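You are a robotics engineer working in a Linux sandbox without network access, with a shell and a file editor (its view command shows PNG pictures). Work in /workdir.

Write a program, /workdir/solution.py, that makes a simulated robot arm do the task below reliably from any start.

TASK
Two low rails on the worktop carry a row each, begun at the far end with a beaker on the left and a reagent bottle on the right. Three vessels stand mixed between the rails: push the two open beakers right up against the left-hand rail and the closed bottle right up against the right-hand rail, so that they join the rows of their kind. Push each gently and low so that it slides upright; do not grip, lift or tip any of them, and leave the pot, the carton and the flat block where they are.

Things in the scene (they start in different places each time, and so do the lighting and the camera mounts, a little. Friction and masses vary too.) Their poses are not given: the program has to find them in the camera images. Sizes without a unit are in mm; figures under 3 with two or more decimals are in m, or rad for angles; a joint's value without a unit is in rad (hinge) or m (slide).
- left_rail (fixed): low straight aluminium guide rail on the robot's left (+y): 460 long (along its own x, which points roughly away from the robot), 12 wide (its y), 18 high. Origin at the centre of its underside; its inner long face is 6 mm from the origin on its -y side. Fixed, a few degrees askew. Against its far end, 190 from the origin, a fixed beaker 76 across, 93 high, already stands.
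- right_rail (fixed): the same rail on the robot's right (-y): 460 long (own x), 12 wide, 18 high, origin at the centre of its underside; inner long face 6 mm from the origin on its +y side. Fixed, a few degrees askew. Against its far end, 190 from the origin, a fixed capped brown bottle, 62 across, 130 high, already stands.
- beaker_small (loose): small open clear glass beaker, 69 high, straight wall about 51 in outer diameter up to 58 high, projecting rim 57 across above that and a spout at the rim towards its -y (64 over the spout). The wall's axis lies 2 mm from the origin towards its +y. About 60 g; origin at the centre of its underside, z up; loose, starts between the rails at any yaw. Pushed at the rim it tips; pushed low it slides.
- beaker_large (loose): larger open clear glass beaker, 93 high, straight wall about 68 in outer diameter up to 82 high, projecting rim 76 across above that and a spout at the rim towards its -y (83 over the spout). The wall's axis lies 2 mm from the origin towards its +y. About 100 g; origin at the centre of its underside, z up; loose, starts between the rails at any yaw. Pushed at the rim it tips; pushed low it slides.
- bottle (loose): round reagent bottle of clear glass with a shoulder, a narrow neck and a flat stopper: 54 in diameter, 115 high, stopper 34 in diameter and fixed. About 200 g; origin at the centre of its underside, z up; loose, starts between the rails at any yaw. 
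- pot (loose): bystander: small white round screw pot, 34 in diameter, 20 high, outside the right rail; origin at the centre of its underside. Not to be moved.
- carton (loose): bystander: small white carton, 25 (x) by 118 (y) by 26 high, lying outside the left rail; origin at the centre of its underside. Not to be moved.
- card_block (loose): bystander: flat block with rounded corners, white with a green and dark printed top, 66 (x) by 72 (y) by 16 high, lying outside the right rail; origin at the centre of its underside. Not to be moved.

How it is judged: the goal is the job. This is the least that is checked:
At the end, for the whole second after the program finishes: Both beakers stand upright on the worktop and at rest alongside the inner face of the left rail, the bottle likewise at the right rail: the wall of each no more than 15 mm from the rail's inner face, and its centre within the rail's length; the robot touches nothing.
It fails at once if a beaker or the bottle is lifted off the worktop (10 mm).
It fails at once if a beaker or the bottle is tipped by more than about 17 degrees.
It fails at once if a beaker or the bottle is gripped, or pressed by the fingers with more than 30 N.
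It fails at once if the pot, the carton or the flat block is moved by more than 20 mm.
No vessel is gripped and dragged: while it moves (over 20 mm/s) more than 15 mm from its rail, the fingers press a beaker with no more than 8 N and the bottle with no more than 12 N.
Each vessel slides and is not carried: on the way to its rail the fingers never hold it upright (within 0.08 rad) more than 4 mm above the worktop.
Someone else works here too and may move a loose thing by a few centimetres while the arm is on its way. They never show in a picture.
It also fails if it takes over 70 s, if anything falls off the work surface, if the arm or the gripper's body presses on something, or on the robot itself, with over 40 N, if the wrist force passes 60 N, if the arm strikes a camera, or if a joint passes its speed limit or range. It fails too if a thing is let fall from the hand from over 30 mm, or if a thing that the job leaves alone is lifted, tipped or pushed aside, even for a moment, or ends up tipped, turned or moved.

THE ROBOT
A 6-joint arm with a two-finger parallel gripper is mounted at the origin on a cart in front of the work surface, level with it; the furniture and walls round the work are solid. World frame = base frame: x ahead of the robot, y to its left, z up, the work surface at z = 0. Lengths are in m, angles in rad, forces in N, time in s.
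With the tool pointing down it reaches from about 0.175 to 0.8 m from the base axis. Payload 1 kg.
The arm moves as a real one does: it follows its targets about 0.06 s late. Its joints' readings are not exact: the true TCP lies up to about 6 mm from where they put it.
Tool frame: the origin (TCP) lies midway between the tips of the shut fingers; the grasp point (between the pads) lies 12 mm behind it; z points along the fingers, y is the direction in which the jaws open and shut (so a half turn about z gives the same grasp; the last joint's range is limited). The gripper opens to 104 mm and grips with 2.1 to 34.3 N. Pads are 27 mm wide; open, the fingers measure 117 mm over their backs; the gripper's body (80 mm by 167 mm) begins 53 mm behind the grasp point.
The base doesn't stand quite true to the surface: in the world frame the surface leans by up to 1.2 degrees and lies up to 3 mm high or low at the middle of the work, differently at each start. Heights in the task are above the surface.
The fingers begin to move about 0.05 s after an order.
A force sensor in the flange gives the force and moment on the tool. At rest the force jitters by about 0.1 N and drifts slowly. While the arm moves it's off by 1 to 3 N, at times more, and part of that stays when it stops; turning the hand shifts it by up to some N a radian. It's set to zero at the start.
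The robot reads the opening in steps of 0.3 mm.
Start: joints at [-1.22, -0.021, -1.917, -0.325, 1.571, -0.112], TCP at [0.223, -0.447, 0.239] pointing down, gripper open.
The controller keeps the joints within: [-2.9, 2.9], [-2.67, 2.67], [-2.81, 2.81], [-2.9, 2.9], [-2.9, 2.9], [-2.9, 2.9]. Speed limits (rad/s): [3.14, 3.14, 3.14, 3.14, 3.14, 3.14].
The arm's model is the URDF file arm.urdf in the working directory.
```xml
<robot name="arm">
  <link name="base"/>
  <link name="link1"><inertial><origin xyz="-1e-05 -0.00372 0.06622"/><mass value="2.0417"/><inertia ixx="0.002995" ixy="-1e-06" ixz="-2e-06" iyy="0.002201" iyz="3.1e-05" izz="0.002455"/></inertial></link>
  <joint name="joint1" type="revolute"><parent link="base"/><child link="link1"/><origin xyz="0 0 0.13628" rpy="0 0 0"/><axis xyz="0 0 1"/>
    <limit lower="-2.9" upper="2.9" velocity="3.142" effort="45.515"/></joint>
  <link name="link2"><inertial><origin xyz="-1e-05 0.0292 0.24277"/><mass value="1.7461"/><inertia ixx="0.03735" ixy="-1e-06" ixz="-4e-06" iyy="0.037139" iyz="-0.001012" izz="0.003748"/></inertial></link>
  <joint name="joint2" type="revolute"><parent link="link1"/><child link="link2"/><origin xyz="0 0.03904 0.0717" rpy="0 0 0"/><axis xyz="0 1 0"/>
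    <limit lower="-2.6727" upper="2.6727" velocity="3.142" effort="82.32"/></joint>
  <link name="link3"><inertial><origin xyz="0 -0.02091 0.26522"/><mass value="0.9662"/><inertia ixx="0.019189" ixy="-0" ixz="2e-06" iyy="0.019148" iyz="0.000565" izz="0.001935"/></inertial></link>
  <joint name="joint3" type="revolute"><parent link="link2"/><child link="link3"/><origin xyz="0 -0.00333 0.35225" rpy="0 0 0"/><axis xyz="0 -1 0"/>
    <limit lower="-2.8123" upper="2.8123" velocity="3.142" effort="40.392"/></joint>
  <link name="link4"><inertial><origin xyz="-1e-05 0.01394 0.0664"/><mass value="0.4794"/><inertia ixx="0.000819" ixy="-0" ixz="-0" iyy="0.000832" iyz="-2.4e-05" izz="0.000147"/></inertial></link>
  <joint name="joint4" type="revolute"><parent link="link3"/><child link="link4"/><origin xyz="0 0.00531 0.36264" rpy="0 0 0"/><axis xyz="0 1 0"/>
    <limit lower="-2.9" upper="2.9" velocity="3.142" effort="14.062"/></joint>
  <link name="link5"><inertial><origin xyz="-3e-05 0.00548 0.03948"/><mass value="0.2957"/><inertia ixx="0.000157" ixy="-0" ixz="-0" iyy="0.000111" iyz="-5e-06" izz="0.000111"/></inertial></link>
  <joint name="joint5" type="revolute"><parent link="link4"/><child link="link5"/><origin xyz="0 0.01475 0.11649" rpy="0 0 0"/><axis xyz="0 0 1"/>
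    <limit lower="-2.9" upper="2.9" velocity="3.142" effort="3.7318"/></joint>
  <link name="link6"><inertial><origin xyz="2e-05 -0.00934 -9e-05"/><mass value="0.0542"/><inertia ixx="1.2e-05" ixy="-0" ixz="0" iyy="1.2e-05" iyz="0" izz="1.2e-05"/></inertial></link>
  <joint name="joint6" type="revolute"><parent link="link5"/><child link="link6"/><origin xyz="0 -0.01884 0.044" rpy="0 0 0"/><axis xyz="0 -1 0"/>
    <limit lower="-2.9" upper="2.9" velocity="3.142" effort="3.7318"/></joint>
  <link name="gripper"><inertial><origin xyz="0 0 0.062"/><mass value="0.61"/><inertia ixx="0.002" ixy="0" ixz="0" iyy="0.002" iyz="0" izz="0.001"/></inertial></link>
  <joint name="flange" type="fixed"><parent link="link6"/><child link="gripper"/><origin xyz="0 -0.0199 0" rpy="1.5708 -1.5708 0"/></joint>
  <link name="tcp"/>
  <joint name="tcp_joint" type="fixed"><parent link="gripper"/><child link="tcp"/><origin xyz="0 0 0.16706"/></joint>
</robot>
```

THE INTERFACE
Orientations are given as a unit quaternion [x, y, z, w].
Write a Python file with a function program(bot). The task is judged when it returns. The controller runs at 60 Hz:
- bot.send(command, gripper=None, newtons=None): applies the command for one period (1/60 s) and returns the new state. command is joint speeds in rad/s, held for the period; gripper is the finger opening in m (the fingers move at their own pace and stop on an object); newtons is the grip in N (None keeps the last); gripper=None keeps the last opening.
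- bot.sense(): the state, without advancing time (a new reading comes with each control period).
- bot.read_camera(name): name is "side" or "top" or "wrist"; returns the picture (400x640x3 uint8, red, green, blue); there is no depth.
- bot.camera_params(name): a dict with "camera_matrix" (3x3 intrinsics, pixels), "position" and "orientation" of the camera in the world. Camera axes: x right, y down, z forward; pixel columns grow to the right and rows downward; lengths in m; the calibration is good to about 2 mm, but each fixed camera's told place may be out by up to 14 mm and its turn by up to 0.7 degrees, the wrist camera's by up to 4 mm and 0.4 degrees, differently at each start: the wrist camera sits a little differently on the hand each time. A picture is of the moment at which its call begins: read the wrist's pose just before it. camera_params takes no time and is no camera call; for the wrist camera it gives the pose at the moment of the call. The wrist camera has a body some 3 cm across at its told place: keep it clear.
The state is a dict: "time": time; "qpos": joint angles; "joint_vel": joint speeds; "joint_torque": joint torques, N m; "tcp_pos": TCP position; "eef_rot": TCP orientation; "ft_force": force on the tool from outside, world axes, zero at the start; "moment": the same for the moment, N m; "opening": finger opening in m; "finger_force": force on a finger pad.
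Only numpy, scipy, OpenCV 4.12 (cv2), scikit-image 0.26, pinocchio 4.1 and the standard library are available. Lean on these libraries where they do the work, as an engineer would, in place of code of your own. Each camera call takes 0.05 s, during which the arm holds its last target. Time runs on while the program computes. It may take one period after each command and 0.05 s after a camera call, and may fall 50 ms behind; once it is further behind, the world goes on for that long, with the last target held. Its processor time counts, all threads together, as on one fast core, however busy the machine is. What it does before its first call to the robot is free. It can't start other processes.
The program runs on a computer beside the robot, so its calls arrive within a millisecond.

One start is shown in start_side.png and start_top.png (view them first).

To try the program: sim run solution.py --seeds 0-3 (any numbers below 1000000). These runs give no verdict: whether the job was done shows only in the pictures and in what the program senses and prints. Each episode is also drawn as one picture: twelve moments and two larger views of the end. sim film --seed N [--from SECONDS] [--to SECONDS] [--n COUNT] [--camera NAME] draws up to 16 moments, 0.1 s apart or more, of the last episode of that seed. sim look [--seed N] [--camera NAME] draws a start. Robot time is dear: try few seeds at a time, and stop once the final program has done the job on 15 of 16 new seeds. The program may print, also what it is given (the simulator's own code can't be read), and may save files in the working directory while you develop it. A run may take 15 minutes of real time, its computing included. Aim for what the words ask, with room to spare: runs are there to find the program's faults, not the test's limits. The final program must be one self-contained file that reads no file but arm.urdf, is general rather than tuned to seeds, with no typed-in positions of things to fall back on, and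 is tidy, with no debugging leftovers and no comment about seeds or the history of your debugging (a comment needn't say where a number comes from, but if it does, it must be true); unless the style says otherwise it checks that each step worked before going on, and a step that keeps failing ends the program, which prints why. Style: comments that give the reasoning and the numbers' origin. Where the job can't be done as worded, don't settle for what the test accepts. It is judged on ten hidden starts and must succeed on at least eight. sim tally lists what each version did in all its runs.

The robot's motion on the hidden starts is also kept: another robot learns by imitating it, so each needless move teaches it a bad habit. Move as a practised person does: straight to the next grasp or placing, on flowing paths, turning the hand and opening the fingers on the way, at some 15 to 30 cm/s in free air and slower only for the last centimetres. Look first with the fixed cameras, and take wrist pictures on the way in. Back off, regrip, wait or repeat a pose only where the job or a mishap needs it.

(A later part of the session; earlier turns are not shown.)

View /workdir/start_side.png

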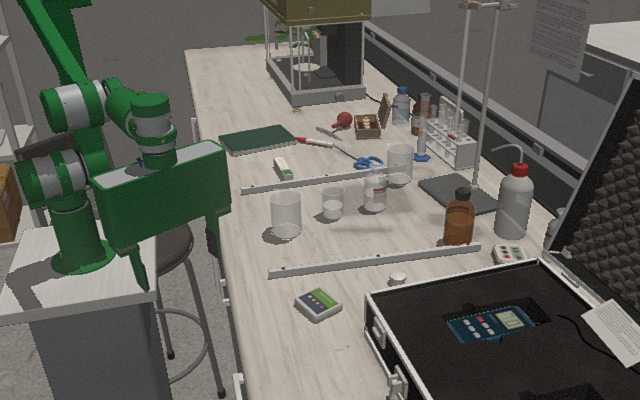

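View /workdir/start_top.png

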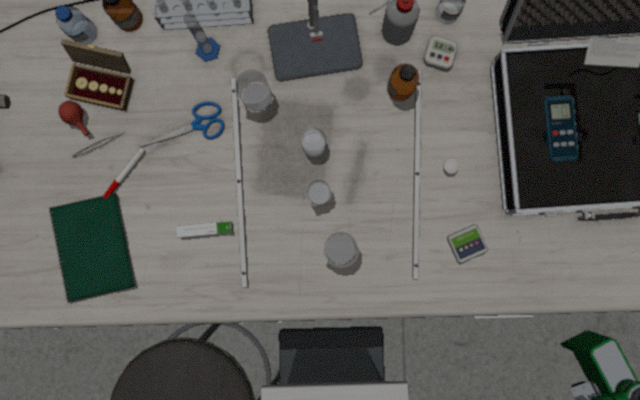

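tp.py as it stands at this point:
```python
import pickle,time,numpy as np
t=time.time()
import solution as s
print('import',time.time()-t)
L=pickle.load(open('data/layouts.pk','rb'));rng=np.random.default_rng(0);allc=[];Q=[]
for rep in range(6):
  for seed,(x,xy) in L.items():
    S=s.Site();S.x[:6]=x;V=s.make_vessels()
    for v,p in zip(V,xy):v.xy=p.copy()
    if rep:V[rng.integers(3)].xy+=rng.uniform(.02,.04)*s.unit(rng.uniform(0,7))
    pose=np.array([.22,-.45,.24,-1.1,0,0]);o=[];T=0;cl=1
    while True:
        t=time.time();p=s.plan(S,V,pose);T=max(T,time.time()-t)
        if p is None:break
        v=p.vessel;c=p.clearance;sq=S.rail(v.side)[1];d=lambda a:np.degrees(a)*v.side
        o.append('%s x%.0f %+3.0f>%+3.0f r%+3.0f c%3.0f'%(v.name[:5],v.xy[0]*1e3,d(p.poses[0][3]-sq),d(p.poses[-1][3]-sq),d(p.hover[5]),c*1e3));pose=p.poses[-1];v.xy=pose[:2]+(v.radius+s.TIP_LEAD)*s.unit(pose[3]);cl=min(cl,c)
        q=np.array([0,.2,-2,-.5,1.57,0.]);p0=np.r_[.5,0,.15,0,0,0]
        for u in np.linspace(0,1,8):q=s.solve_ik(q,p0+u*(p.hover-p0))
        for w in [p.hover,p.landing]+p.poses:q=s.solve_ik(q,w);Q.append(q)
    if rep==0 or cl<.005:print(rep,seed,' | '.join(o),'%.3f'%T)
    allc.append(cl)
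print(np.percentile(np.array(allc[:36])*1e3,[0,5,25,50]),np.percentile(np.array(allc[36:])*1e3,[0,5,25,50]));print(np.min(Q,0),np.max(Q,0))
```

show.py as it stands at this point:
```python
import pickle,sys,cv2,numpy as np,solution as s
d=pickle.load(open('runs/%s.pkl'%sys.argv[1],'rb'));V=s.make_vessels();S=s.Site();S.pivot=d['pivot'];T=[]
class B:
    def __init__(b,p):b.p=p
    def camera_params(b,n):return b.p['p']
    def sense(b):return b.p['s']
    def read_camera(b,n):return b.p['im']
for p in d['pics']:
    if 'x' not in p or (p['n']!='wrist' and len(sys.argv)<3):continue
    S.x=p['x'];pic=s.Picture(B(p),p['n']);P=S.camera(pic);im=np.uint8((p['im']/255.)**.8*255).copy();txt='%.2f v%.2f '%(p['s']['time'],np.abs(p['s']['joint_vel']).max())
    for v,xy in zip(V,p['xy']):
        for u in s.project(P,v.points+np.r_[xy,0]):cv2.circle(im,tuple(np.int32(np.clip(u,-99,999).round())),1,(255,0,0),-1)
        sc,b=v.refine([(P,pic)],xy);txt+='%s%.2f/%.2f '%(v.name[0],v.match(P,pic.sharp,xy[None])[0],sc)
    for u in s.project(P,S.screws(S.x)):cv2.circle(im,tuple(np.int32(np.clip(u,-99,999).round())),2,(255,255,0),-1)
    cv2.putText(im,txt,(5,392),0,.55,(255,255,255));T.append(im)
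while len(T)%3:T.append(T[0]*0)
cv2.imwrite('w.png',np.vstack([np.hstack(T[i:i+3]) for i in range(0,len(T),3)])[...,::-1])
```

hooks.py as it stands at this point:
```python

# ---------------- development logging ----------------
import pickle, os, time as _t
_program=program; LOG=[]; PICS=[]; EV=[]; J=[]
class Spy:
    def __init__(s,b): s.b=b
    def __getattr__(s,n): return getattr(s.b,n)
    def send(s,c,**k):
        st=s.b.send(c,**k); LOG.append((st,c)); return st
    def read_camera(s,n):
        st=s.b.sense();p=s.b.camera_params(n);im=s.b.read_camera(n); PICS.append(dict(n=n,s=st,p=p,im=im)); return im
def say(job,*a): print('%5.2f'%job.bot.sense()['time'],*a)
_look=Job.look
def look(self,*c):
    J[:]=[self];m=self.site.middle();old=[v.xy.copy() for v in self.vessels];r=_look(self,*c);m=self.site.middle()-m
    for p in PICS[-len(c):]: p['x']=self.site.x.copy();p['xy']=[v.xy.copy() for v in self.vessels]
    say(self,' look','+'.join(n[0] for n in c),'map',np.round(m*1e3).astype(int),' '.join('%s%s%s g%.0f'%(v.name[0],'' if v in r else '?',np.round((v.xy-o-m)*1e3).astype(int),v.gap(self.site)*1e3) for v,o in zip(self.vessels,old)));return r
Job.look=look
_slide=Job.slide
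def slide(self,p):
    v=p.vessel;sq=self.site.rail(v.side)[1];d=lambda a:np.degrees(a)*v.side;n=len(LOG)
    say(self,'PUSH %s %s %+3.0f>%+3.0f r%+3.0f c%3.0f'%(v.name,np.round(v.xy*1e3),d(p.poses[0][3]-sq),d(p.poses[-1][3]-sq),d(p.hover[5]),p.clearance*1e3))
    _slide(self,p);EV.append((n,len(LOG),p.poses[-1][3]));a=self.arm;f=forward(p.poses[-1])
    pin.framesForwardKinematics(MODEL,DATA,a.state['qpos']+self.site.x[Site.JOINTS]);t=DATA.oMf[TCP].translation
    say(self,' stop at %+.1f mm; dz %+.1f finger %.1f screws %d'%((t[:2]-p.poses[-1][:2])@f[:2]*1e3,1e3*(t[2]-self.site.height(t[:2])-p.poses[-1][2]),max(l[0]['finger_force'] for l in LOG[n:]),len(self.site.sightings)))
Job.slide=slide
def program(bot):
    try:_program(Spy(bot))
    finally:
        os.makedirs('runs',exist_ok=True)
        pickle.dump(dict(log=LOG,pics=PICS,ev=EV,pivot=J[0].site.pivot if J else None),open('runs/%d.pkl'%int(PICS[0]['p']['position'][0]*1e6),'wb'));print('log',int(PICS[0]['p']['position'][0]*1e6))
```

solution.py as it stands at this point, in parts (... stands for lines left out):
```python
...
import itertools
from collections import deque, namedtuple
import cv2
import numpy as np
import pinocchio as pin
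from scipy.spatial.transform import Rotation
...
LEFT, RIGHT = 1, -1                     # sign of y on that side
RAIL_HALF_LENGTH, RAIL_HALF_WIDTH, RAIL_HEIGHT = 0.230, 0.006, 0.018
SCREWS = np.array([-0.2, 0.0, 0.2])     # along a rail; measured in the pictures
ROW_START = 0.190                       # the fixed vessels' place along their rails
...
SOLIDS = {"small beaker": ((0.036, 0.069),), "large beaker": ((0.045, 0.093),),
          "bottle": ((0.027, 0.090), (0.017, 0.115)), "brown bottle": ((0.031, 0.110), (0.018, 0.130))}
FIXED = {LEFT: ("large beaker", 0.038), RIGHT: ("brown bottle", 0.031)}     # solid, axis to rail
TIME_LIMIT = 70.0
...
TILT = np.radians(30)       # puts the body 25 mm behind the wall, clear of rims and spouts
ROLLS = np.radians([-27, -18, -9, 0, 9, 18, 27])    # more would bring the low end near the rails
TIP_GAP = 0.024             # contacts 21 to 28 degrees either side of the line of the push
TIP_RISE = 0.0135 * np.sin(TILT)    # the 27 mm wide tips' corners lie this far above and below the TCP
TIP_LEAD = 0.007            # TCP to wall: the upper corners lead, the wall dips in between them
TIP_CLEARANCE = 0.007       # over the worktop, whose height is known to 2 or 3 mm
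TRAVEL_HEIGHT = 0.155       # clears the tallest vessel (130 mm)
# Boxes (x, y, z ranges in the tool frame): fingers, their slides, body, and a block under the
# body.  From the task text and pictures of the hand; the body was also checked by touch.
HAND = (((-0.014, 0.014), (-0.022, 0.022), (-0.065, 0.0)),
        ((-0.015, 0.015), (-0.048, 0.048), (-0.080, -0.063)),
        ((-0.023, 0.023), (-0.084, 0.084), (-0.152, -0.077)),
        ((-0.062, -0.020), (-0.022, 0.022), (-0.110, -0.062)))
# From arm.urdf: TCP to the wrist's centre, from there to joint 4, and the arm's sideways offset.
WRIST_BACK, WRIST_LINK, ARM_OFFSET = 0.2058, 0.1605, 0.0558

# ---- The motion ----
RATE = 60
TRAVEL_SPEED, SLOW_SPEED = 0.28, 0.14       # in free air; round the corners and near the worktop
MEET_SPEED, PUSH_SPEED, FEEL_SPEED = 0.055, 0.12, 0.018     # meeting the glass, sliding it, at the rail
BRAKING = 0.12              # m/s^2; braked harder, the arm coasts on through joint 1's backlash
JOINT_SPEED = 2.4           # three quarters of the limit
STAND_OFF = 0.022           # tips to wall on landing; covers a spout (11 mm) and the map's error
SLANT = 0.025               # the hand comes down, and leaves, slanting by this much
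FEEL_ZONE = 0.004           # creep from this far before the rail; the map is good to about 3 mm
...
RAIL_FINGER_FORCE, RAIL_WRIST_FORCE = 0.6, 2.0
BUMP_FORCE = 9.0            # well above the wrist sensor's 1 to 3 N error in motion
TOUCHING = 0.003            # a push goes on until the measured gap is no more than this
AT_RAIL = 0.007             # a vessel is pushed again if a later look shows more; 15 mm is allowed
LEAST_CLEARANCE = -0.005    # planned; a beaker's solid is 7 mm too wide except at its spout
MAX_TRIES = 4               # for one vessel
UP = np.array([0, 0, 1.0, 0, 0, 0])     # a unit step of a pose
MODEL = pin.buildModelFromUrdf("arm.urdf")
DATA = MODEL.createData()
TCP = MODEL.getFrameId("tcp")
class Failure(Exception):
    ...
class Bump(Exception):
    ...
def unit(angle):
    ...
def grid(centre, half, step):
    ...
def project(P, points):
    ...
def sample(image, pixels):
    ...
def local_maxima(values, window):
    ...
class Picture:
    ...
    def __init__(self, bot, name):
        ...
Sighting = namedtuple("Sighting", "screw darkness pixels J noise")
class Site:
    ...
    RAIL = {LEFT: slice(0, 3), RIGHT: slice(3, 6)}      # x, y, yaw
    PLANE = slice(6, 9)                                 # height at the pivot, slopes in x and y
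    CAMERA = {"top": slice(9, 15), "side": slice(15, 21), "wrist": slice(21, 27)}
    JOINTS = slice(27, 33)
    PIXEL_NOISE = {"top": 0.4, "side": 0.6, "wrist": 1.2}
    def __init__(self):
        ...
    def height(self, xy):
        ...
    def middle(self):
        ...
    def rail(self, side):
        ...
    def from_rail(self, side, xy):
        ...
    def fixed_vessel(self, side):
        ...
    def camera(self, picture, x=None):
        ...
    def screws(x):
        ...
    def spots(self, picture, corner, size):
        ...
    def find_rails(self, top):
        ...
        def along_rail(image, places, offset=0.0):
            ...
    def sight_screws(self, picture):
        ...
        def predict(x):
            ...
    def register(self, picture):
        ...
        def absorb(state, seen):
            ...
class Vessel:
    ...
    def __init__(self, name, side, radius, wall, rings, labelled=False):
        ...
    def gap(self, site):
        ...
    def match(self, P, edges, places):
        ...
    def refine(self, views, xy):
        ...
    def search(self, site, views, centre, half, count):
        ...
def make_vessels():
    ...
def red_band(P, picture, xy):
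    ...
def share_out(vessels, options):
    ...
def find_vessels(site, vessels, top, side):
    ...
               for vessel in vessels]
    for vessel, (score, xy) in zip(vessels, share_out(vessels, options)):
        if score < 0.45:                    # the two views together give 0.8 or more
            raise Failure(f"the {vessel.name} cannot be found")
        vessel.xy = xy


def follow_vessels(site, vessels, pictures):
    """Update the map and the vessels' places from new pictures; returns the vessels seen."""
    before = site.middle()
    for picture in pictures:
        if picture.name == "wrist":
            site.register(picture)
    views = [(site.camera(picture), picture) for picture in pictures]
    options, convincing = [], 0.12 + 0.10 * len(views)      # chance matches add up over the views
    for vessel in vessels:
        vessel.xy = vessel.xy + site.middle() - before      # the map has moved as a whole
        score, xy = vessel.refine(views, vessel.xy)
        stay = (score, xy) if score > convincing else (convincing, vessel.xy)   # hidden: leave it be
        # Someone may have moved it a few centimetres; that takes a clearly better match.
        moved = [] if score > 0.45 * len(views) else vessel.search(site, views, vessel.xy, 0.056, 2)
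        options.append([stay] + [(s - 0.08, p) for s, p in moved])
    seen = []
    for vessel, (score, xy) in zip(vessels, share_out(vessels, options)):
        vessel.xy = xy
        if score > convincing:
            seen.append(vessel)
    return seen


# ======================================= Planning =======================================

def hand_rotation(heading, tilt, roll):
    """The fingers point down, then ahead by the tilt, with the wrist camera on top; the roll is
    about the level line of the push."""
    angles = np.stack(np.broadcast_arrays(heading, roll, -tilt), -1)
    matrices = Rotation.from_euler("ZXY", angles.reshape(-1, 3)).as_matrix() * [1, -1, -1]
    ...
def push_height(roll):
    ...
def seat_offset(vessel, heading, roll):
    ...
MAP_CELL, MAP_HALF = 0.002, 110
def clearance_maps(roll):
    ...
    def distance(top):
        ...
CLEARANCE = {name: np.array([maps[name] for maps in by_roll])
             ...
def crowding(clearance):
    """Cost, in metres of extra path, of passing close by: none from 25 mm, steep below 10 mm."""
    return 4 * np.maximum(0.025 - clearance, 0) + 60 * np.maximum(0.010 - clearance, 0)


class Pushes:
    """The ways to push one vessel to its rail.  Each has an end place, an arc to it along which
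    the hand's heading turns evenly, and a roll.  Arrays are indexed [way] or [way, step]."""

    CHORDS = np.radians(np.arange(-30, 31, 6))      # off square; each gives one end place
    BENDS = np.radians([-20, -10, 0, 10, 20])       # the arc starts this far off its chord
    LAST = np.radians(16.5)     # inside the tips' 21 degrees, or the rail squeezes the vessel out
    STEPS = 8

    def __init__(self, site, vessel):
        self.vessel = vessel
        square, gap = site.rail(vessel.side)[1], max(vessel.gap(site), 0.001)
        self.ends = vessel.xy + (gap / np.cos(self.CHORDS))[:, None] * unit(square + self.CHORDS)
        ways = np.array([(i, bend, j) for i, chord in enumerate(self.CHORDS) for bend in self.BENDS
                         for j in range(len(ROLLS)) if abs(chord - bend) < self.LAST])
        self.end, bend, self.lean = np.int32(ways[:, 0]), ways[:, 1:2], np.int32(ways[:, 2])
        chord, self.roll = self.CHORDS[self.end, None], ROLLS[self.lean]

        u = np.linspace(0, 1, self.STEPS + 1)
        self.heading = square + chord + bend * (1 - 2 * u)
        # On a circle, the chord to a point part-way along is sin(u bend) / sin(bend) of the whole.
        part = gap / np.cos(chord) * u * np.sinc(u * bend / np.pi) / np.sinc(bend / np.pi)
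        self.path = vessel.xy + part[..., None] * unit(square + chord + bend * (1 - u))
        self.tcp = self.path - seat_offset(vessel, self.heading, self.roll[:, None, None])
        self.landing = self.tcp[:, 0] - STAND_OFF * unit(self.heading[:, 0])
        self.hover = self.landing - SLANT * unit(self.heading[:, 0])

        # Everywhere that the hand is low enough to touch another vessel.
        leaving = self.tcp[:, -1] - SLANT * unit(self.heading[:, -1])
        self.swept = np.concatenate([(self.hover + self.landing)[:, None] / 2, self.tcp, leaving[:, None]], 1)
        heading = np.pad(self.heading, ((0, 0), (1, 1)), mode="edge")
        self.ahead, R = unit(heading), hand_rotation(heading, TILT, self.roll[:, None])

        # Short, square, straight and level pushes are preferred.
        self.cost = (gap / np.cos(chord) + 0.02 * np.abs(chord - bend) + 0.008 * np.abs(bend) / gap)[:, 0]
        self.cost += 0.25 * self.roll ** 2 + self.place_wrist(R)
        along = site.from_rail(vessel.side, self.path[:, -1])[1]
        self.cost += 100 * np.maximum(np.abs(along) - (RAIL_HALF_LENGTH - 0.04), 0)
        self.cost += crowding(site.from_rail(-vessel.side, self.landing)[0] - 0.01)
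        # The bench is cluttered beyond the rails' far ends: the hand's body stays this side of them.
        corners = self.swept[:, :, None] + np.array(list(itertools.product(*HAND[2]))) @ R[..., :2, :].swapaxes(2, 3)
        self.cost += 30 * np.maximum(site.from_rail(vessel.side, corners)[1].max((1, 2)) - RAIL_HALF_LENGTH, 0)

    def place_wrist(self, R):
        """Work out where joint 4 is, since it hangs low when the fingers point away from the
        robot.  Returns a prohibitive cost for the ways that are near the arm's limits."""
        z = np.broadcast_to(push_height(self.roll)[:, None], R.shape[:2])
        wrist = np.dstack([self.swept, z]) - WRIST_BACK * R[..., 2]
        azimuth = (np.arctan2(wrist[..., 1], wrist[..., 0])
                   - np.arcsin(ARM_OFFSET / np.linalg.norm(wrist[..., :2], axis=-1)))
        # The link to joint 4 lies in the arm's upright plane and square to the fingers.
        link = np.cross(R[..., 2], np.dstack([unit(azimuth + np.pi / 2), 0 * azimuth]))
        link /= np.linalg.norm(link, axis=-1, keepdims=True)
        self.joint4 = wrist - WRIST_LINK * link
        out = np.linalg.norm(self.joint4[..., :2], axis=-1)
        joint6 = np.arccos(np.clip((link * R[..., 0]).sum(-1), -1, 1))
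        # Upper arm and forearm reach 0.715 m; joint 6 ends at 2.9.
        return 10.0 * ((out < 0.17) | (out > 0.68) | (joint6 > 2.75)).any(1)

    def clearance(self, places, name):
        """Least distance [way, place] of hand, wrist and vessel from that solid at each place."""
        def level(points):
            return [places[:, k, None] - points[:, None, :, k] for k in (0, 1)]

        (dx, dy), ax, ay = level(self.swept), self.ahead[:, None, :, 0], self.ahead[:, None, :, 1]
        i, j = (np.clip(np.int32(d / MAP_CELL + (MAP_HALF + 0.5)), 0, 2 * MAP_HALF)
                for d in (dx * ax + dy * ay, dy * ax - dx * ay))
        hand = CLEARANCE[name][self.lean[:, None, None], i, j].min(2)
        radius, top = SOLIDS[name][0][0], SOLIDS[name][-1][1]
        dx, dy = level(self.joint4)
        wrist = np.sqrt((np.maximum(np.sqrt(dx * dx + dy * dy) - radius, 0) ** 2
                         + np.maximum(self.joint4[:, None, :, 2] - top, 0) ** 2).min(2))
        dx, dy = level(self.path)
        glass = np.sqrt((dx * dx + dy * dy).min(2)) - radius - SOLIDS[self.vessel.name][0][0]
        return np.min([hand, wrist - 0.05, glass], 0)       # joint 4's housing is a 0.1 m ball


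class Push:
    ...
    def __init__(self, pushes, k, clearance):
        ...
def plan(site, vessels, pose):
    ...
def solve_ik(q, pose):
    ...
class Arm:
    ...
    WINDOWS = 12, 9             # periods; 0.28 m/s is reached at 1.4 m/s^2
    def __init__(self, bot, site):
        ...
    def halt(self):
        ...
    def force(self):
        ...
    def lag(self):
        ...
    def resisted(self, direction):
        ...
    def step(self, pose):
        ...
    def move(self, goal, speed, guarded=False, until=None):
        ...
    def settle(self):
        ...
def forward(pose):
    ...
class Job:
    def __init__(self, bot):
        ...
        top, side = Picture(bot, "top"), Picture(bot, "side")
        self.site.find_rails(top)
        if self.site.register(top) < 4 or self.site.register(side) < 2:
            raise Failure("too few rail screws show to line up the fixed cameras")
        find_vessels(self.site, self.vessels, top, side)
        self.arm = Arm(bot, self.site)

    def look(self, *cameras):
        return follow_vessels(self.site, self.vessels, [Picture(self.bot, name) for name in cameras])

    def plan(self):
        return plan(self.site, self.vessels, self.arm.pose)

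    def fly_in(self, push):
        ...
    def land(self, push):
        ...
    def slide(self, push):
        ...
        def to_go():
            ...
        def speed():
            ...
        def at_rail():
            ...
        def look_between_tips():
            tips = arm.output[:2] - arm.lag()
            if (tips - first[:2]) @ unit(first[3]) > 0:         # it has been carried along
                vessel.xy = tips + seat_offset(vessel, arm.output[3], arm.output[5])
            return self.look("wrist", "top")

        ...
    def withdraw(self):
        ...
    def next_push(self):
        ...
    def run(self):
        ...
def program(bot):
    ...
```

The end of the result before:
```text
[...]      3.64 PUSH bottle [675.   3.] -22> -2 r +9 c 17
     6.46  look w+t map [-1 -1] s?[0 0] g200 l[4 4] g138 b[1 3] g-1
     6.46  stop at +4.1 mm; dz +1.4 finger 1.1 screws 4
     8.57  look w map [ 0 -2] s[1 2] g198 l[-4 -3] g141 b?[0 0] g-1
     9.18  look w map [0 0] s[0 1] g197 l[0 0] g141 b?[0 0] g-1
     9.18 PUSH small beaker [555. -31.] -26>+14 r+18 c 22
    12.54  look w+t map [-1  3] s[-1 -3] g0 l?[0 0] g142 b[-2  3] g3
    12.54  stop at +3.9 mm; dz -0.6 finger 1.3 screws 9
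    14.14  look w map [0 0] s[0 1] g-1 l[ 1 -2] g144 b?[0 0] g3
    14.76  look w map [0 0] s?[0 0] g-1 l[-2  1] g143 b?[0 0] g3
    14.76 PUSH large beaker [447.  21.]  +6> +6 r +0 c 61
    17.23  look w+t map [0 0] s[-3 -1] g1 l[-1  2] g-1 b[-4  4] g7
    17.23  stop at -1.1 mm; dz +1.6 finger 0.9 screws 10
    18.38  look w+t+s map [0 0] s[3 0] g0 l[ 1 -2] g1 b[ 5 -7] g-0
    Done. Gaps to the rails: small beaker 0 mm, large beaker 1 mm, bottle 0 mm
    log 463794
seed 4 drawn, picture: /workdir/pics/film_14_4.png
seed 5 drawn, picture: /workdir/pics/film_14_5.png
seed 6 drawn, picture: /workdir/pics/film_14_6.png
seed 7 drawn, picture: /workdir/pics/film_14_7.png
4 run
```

```bash
cd /workdir; cat > showtop.py <<'E'
import pickle,sys,cv2,numpy as np,solution as s
class B:
    def __init__(b,p):b.p=p
    def camera_params(b,n):return b.p['p']
    def sense(b):return b.p['s']
    def read_camera(b,n):return b.p['im']
rows=[]
for n in sys.argv[1:]:
  d=pickle.load(open('runs/%s.pkl'%n,'rb'));V=s.make_vessels();S=s.Site();S.pivot=d['pivot'];T=[]
  for p in d['pics']:
    if 'x' not in p or p['n']!='top':continue
    S.x=p['x'];pic=s.Picture(B(p),p['n']);P=S.camera(pic);im=cv2.resize(np.uint8((p['im']/255.)**.8*255),None,fx=2,fy=2,interpolation=2);txt='%.2f '%(p['s']['time'])
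    for v,xy in zip(V,p['xy']):
        for u in s.project(P,v.points[:28]+np.r_[xy,0]):im[int(u[1]*2+1),int(u[0]*2+1)]=(255,0,0)
        sc,b=v.refine([(P,pic)],xy);txt+='%s%.2f/%.2f '%(v.name[0],v.match(P,pic.sharp,xy[None])[0],sc)
    for u in s.project(P,S.screws(S.x)):cv2.circle(im,tuple(np.int32(u*2+1)),1,(255,255,0),-1)
    im=im[100:620,420:900].copy();cv2.putText(im,txt,(5,510),0,.5,(255,255,255));T.append(im)
  rows.append(np.hstack((T+[T[0]*0]*4)[:4]))
cv2.imwrite('t.png',np.vstack(rows)[...,::-1])
E
python showtop.py 458317 463794 481654; python show.py 458317
```

View /workdir/t.png

View /workdir/w.png

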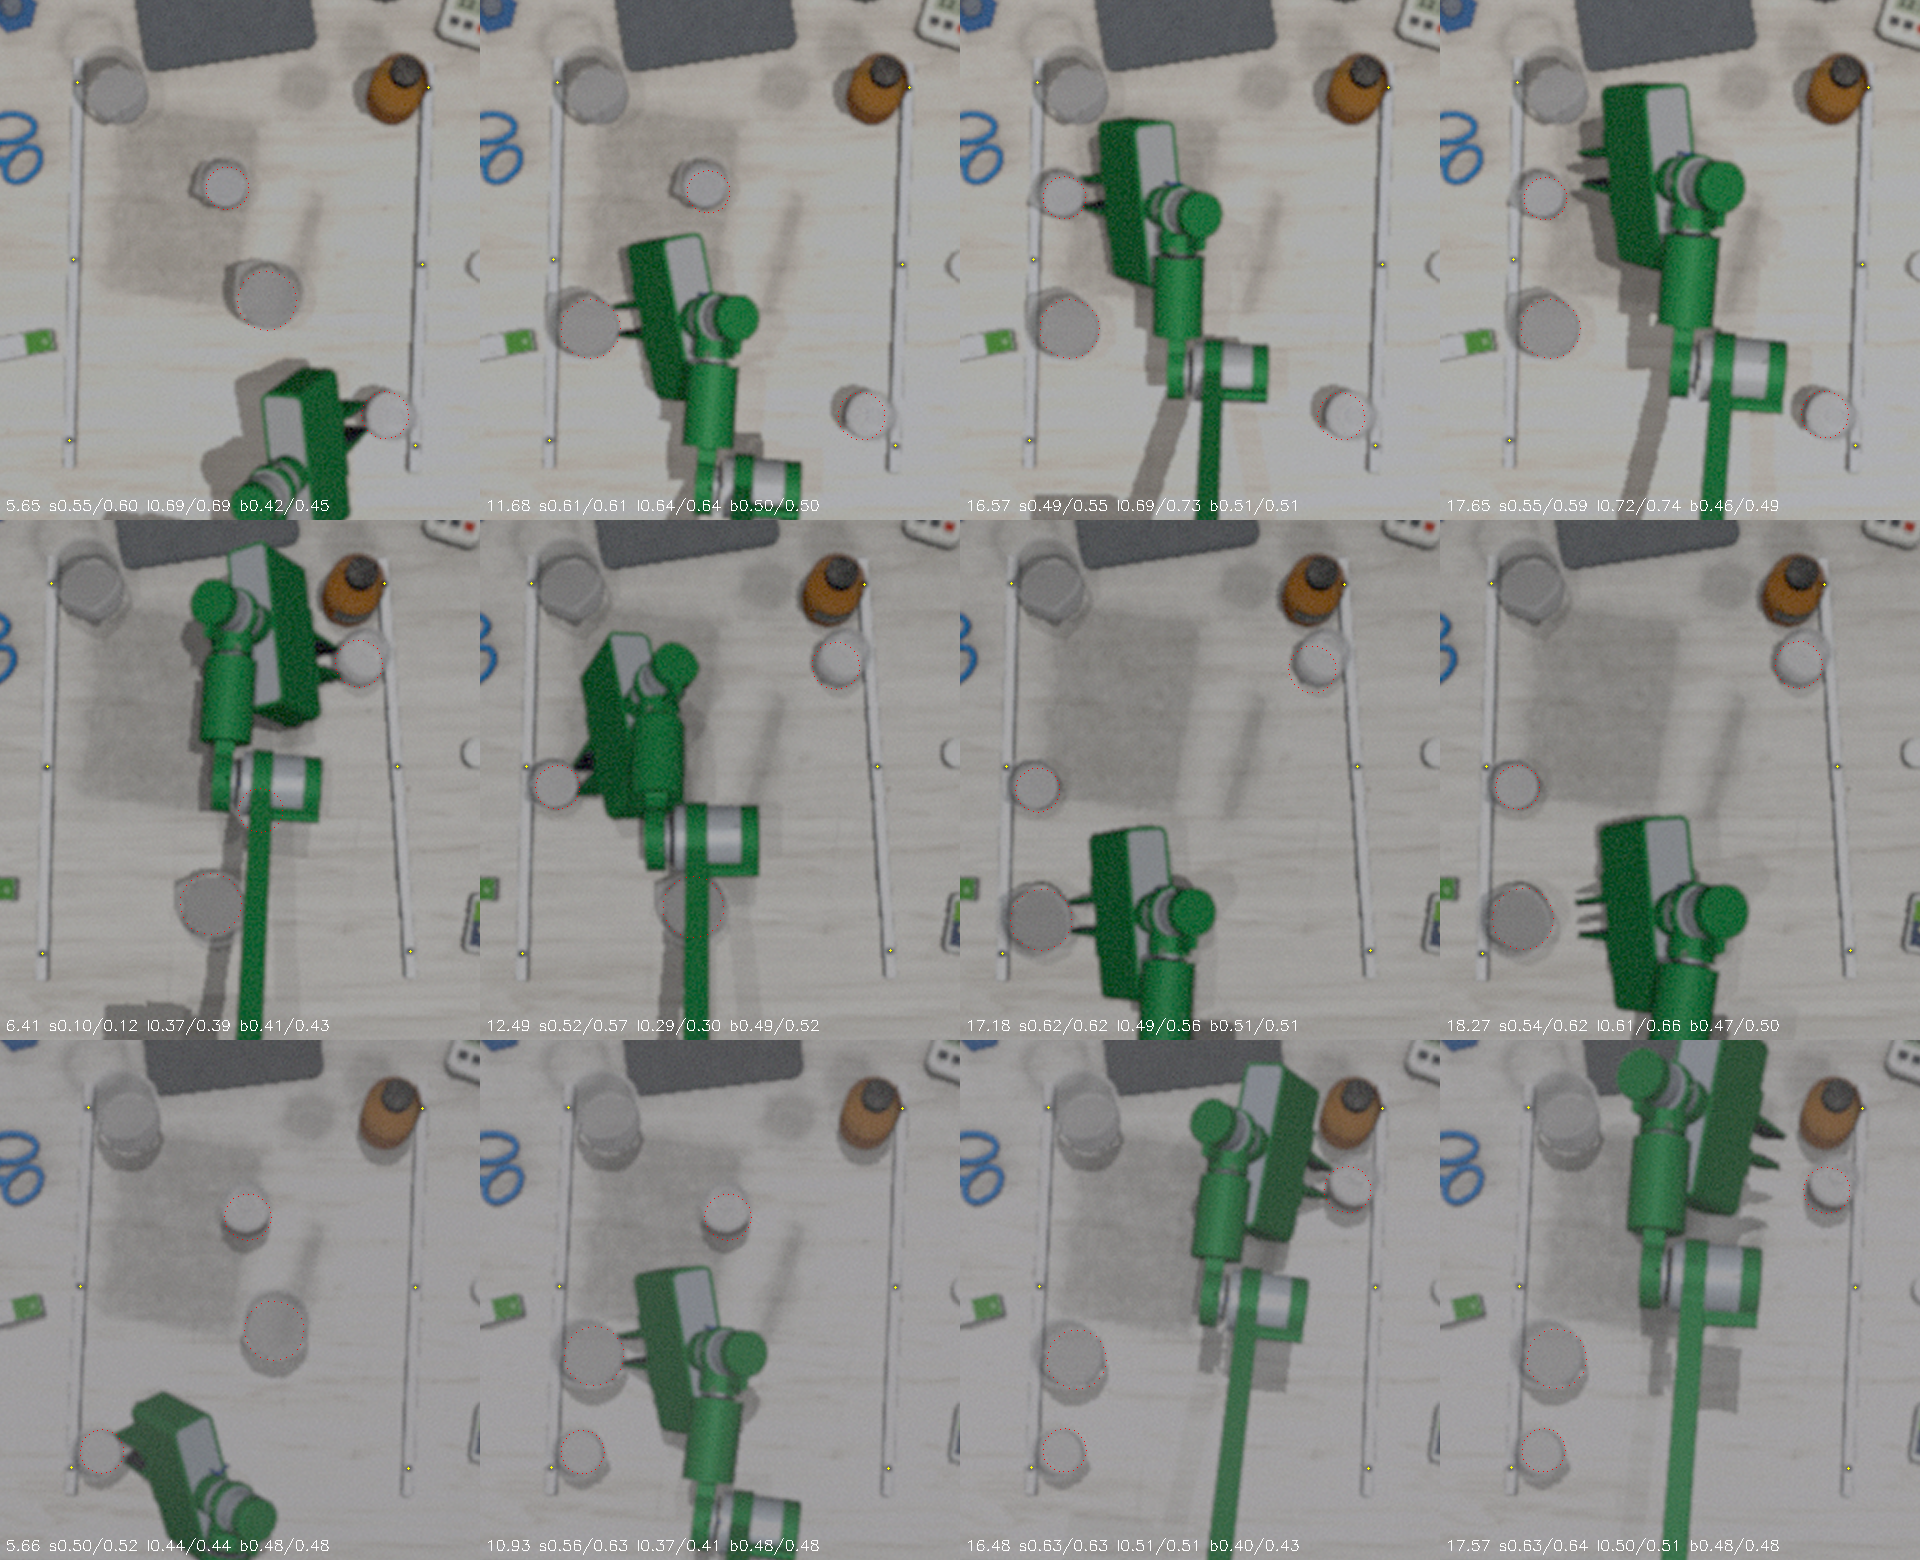

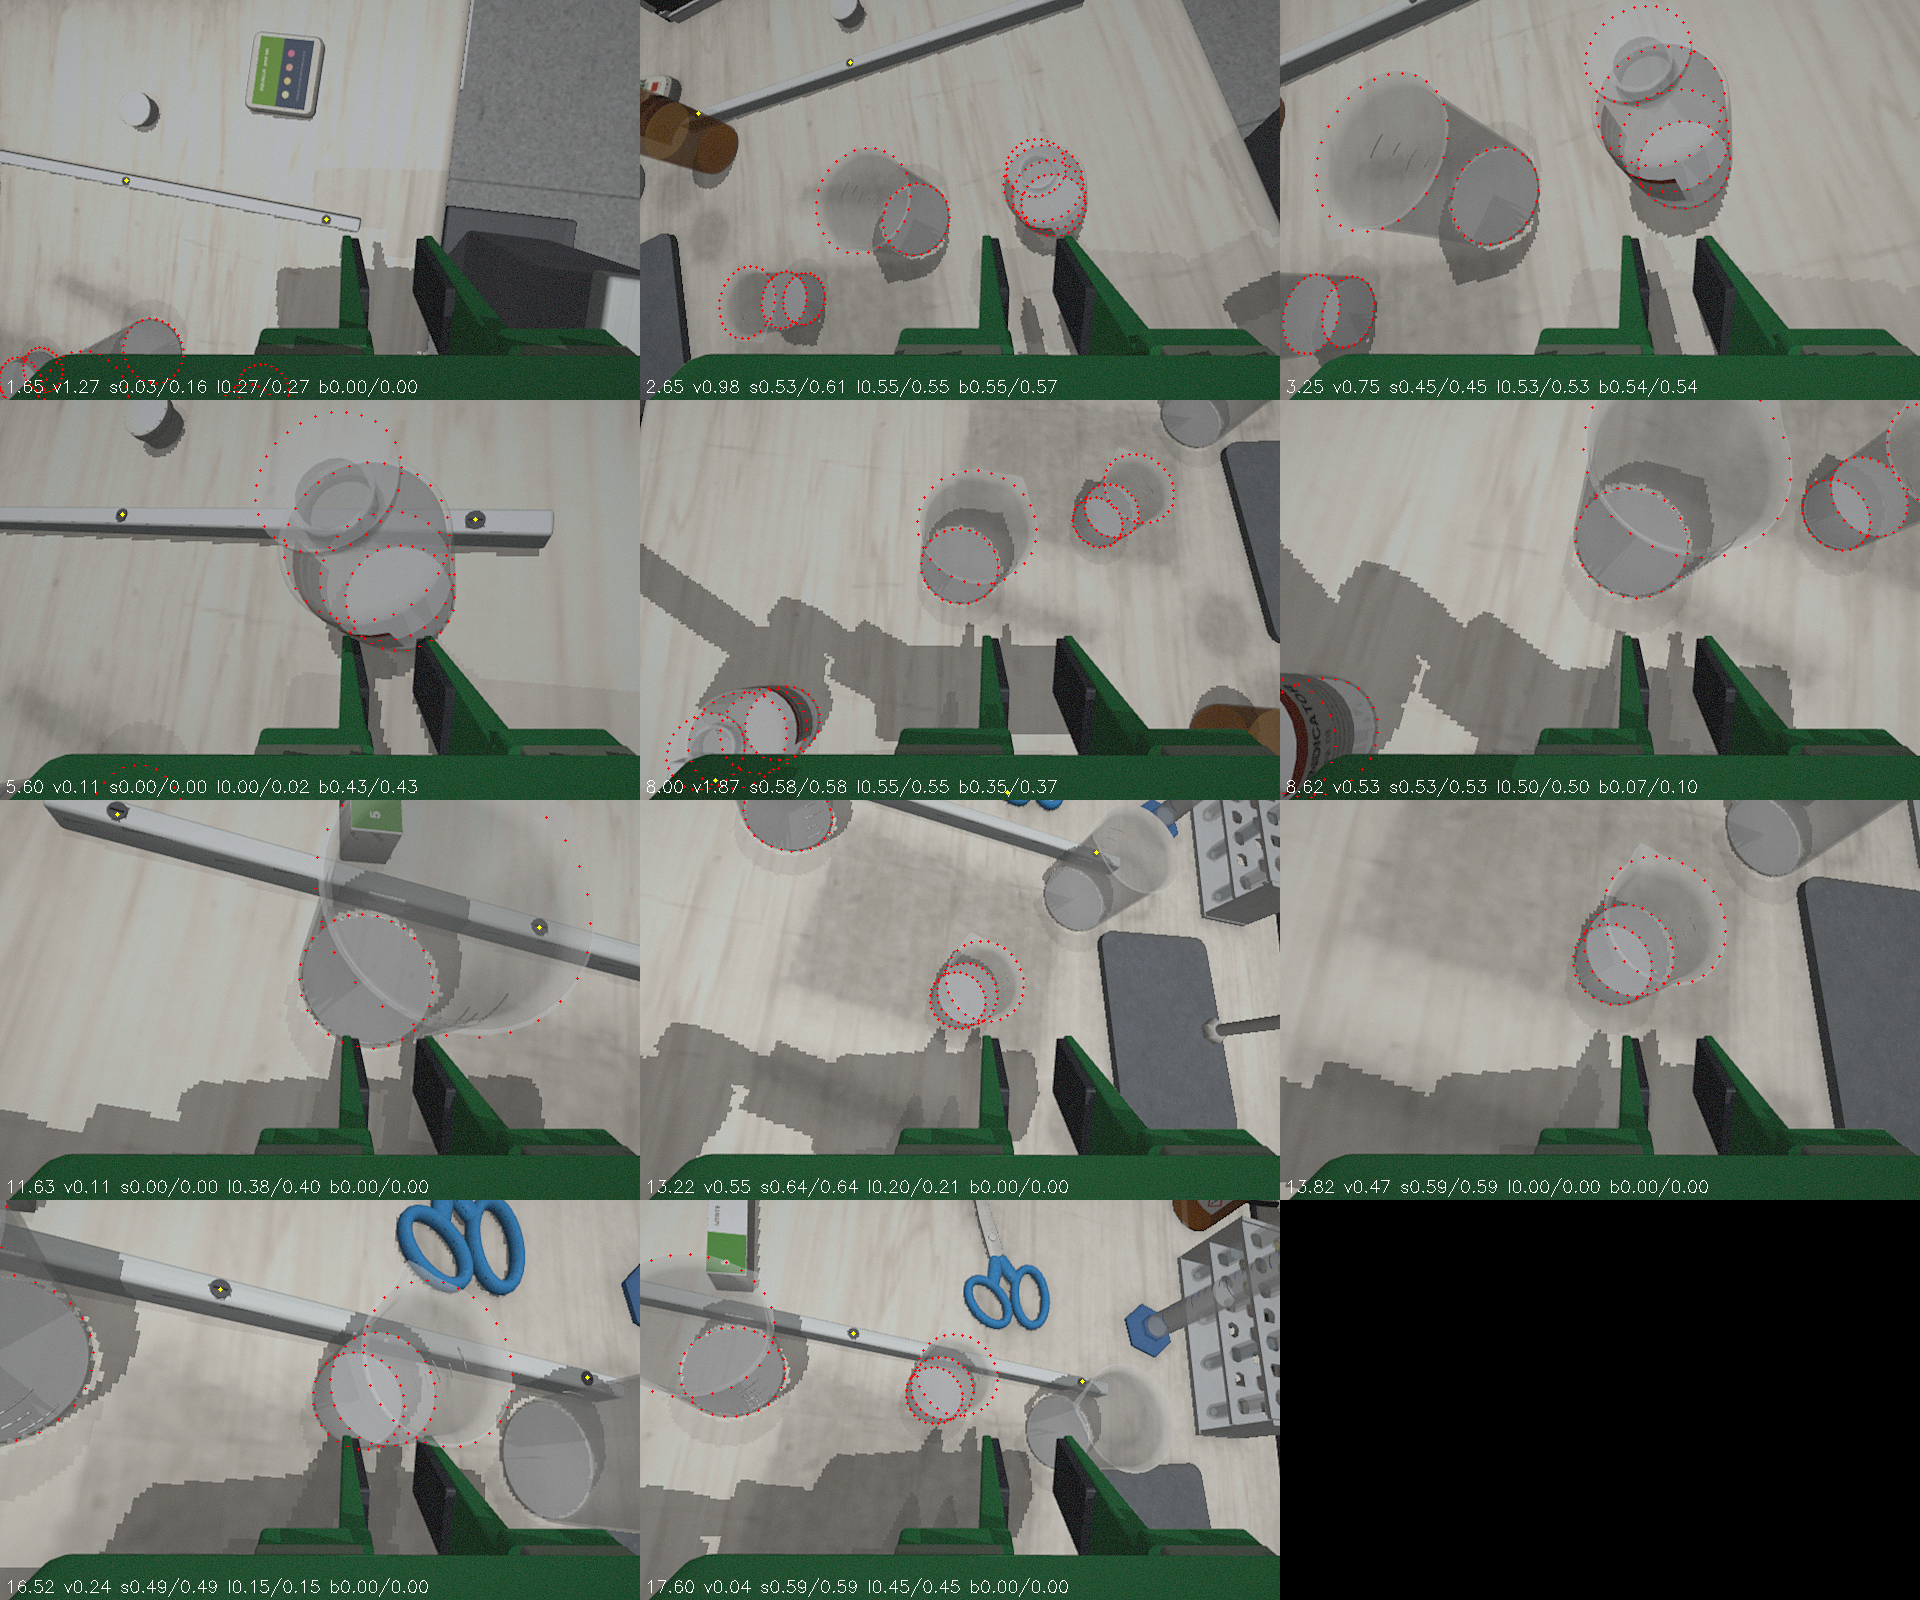

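```bash
cd /workdir; python - <<'E'
s=open('solution.py').read()
def rep(a,b):
    global s
    assert a in s,a
    s=s.replace(a,b)
def block(a,b,new):
    global s
    i=s.index(a);j=s.index(b,i) if b else len(s);s=s[:i]+new+s[j:]
rep('''WRIST_BACK, WRIST_LINK, ARM_OFFSET = 0.2058, 0.1605, 0.0558
''','''WRIST_BACK, WRIST_LINK, ARM_OFFSET = 0.2058, 0.1605, 0.0558
# Joint 4's motor, as seen from the top camera: two balls this far to the right of that link.
MOTOR_PLACES, MOTOR_RADIUS = (0.012, 0.066), 0.042
''')
rep('''        link = np.cross(R[..., 2], np.dstack([unit(azimuth + np.pi / 2), 0 * azimuth]))
''','''        left = np.dstack([unit(azimuth + np.pi / 2), 0 * azimuth])
        link = np.cross(R[..., 2], left)
''')
rep('''        self.joint4 = wrist - WRIST_LINK * link
        out = np.linalg.norm(self.joint4[..., :2], axis=-1)
''','''        joint4 = wrist - WRIST_LINK * link
        self.motor = np.float32(np.hstack([joint4 - d * left for d in MOTOR_PLACES]))
        out = np.linalg.norm(joint4[..., :2], axis=-1)
''')
rep("level(self.joint4)","level(self.motor)");rep("self.joint4[:, None","self.motor[:, None")
rep("wrist - 0.05, glass], 0)       # joint 4's housing is a 0.1 m ball","wrist - MOTOR_RADIUS, glass], 0)")
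rep("return [places[:, k, None] - points[:, None, :, k] for k in (0, 1)]","return [np.float32(places[:, k, None]) - np.float32(points[:, None, :, k]) for k in (0, 1)]")
rep("self.ahead, R = unit(heading),","self.ahead, R = np.float32(unit(heading)),")
block("def follow_vessels","# ======================================= Planning",'''def follow_vessels(site, vessels, pictures, pushed=None):
    """Update the map and the vessels' places from a wrist picture, which comes first, and any
    others.  Returns the vessels that show."""
    before = site.middle()
    site.register(pictures[0])
    views = [(site.camera(picture), picture) for picture in pictures]

    def convincing(views):
        return 0.12 + 0.10 * len(views)         # chance matches add up over the views

    options = []
    for vessel in vessels:
        vessel.xy = vessel.xy + site.middle() - before      # the map has moved as a whole
        score, xy = vessel.refine(views, vessel.xy)
        stay = (score, xy) if score > convincing(views) else (convincing(views), vessel.xy)
        # Someone may have moved it a few centimetres; that takes a clearly better match.
        moved = [] if score > 0.45 * len(views) else vessel.search(site, views, vessel.xy, 0.056, 2)
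        options.append([stay] + [(s - 0.08, p) for s, p in moved])

    seen = []
    for vessel, (score, xy) in zip(vessels, share_out(vessels, options)):
        if score > convincing(views):
            seen.append(vessel)
            # Shadows pull the fixed cameras' matches by up to 5 mm, so they only count for real
            # moves.  Nor can a passing glimpse improve on a place that was measured at the rail.
            really_moved = np.linalg.norm(xy - vessel.xy) > 0.010
            if really_moved or vessel is pushed or vessel.gap(site) > AT_RAIL:
                close_score, close_xy = vessel.refine(views[:1], xy)
                if close_score > convincing(views[:1]):
                    vessel.xy = close_xy
                elif really_moved:
                    vessel.xy = xy
    return seen


''')
rep('''    def look(self, *cameras):
        return follow_vessels(self.site, self.vessels, [Picture(self.bot, name) for name in cameras])''','''    def look(self, *cameras, pushed=None):
        pictures = [Picture(self.bot, name) for name in cameras]
        return follow_vessels(self.site, self.vessels, pictures, pushed)''')
rep('return self.look("wrist", "top")','return self.look("wrist", "top", pushed=vessel)')
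open('solution.py','w').write(s)
h=open('hooks.py').read()
h=h.replace("def look(self,*c):","def look(self,*c,**k):").replace("_look(self,*c)","_look(self,*c,**k)")
open('hooks.py','w').write(h)
E
python tp.py | tail -4
sed -i 's/np.arange(-30, 31, 6))    /np.arange(-35, 36, 5))    /; s/BENDS = np.radians(\[-20, -10, 0, 10, 20\])  /BENDS = np.radians(np.arange(-24, 25, 8))  /' solution.py; python tp.py | tail -4
cat > motion.py <<'E'
import pickle,sys,cv2,numpy as np
rows=[]
for n in sys.argv[1:]:
    d=pickle.load(open('runs/%s.pkl'%n,'rb'));S=[l[0] for l in d['log']];t=np.array([s['time'] for s in S]);P=np.array([s['tcp_pos'] for s in S])
    im=np.full((300,1900,3),255,np.uint8);v=np.linalg.norm(np.gradient(P,t,axis=0),axis=1)
    for y in range(4):cv2.line(im,(0,280-y*70),(1400,280-y*70),(200,200,200))
    F=np.array([s['ft_force'] for s in S]);F=np.linalg.norm(F-cv2.blur(F,(1,41)),axis=1)
    for y,c in((F*14,(0,0,255)),(v*700,(0,0,0)),(P[:,2]*700,(255,150,0)),(np.array([s['finger_force'] for s in S])*70,(0,160,0)),(np.array([np.abs(s['joint_vel']).max() for s in S])*70,(200,0,200))):
        cv2.polylines(im,[np.int32(np.c_[t*72,280-y])],False,c,1,16)
    cv2.polylines(im,[np.int32(np.c_[1530-P[:,1]*800,280-P[:,2]*800])],False,(0,0,0),1,16);rows.append(im)
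cv2.imwrite('t.png',np.vstack(rows))
E
python motion.py 458317 463794 481654 496565
```

View /workdir/t.png

```text
5 24 small x435  -4>+16 r +0 c 35 | large x674 -16> +4 r+18 c  0 | bottl x592 -34>-14 r -9 c 21 0.016
5 32 large x554  +0> +0 r +0 c 12 | small x686  -4>+16 r-18 c  5 | bottl x428 -12>-12 r -0 c 39 0.016
[ 6.95038939  8.69650555 10.72799373 13.72558975] [-11.42480564   1.46403667   8.94379759  11.76775455]
[-0.70216249 -0.31497242 -2.67792333 -2.51620755  0.88140947 -2.67798664] [ 0.40653831  1.09789997 -0.45019812  0.66256695  2.26018875  2.58989448]
5 24 small x435 -13> +3 r +0 c 26 | bottl x592 +16>-16 r-27 c  5 | large x674 +18> +2 r -9 c 13 0.030
5 25 small x459  -5> -5 r +0 c 33 | bottl x600 +18> +2 r-27 c  9 | large x699 +18> +2 r-27 c  3 0.029
[ 6.93799162  7.19386792 10.57364678 13.92868948] [-7.03100491  1.91469598  9.00000381 12.17209339]
[-0.70496191 -0.39900185 -2.67792333 -2.51620755  0.88140922 -2.71798933] [ 0.40500114  1.0869145  -0.49097036  0.63833191  2.26018872  2.58989448]
```

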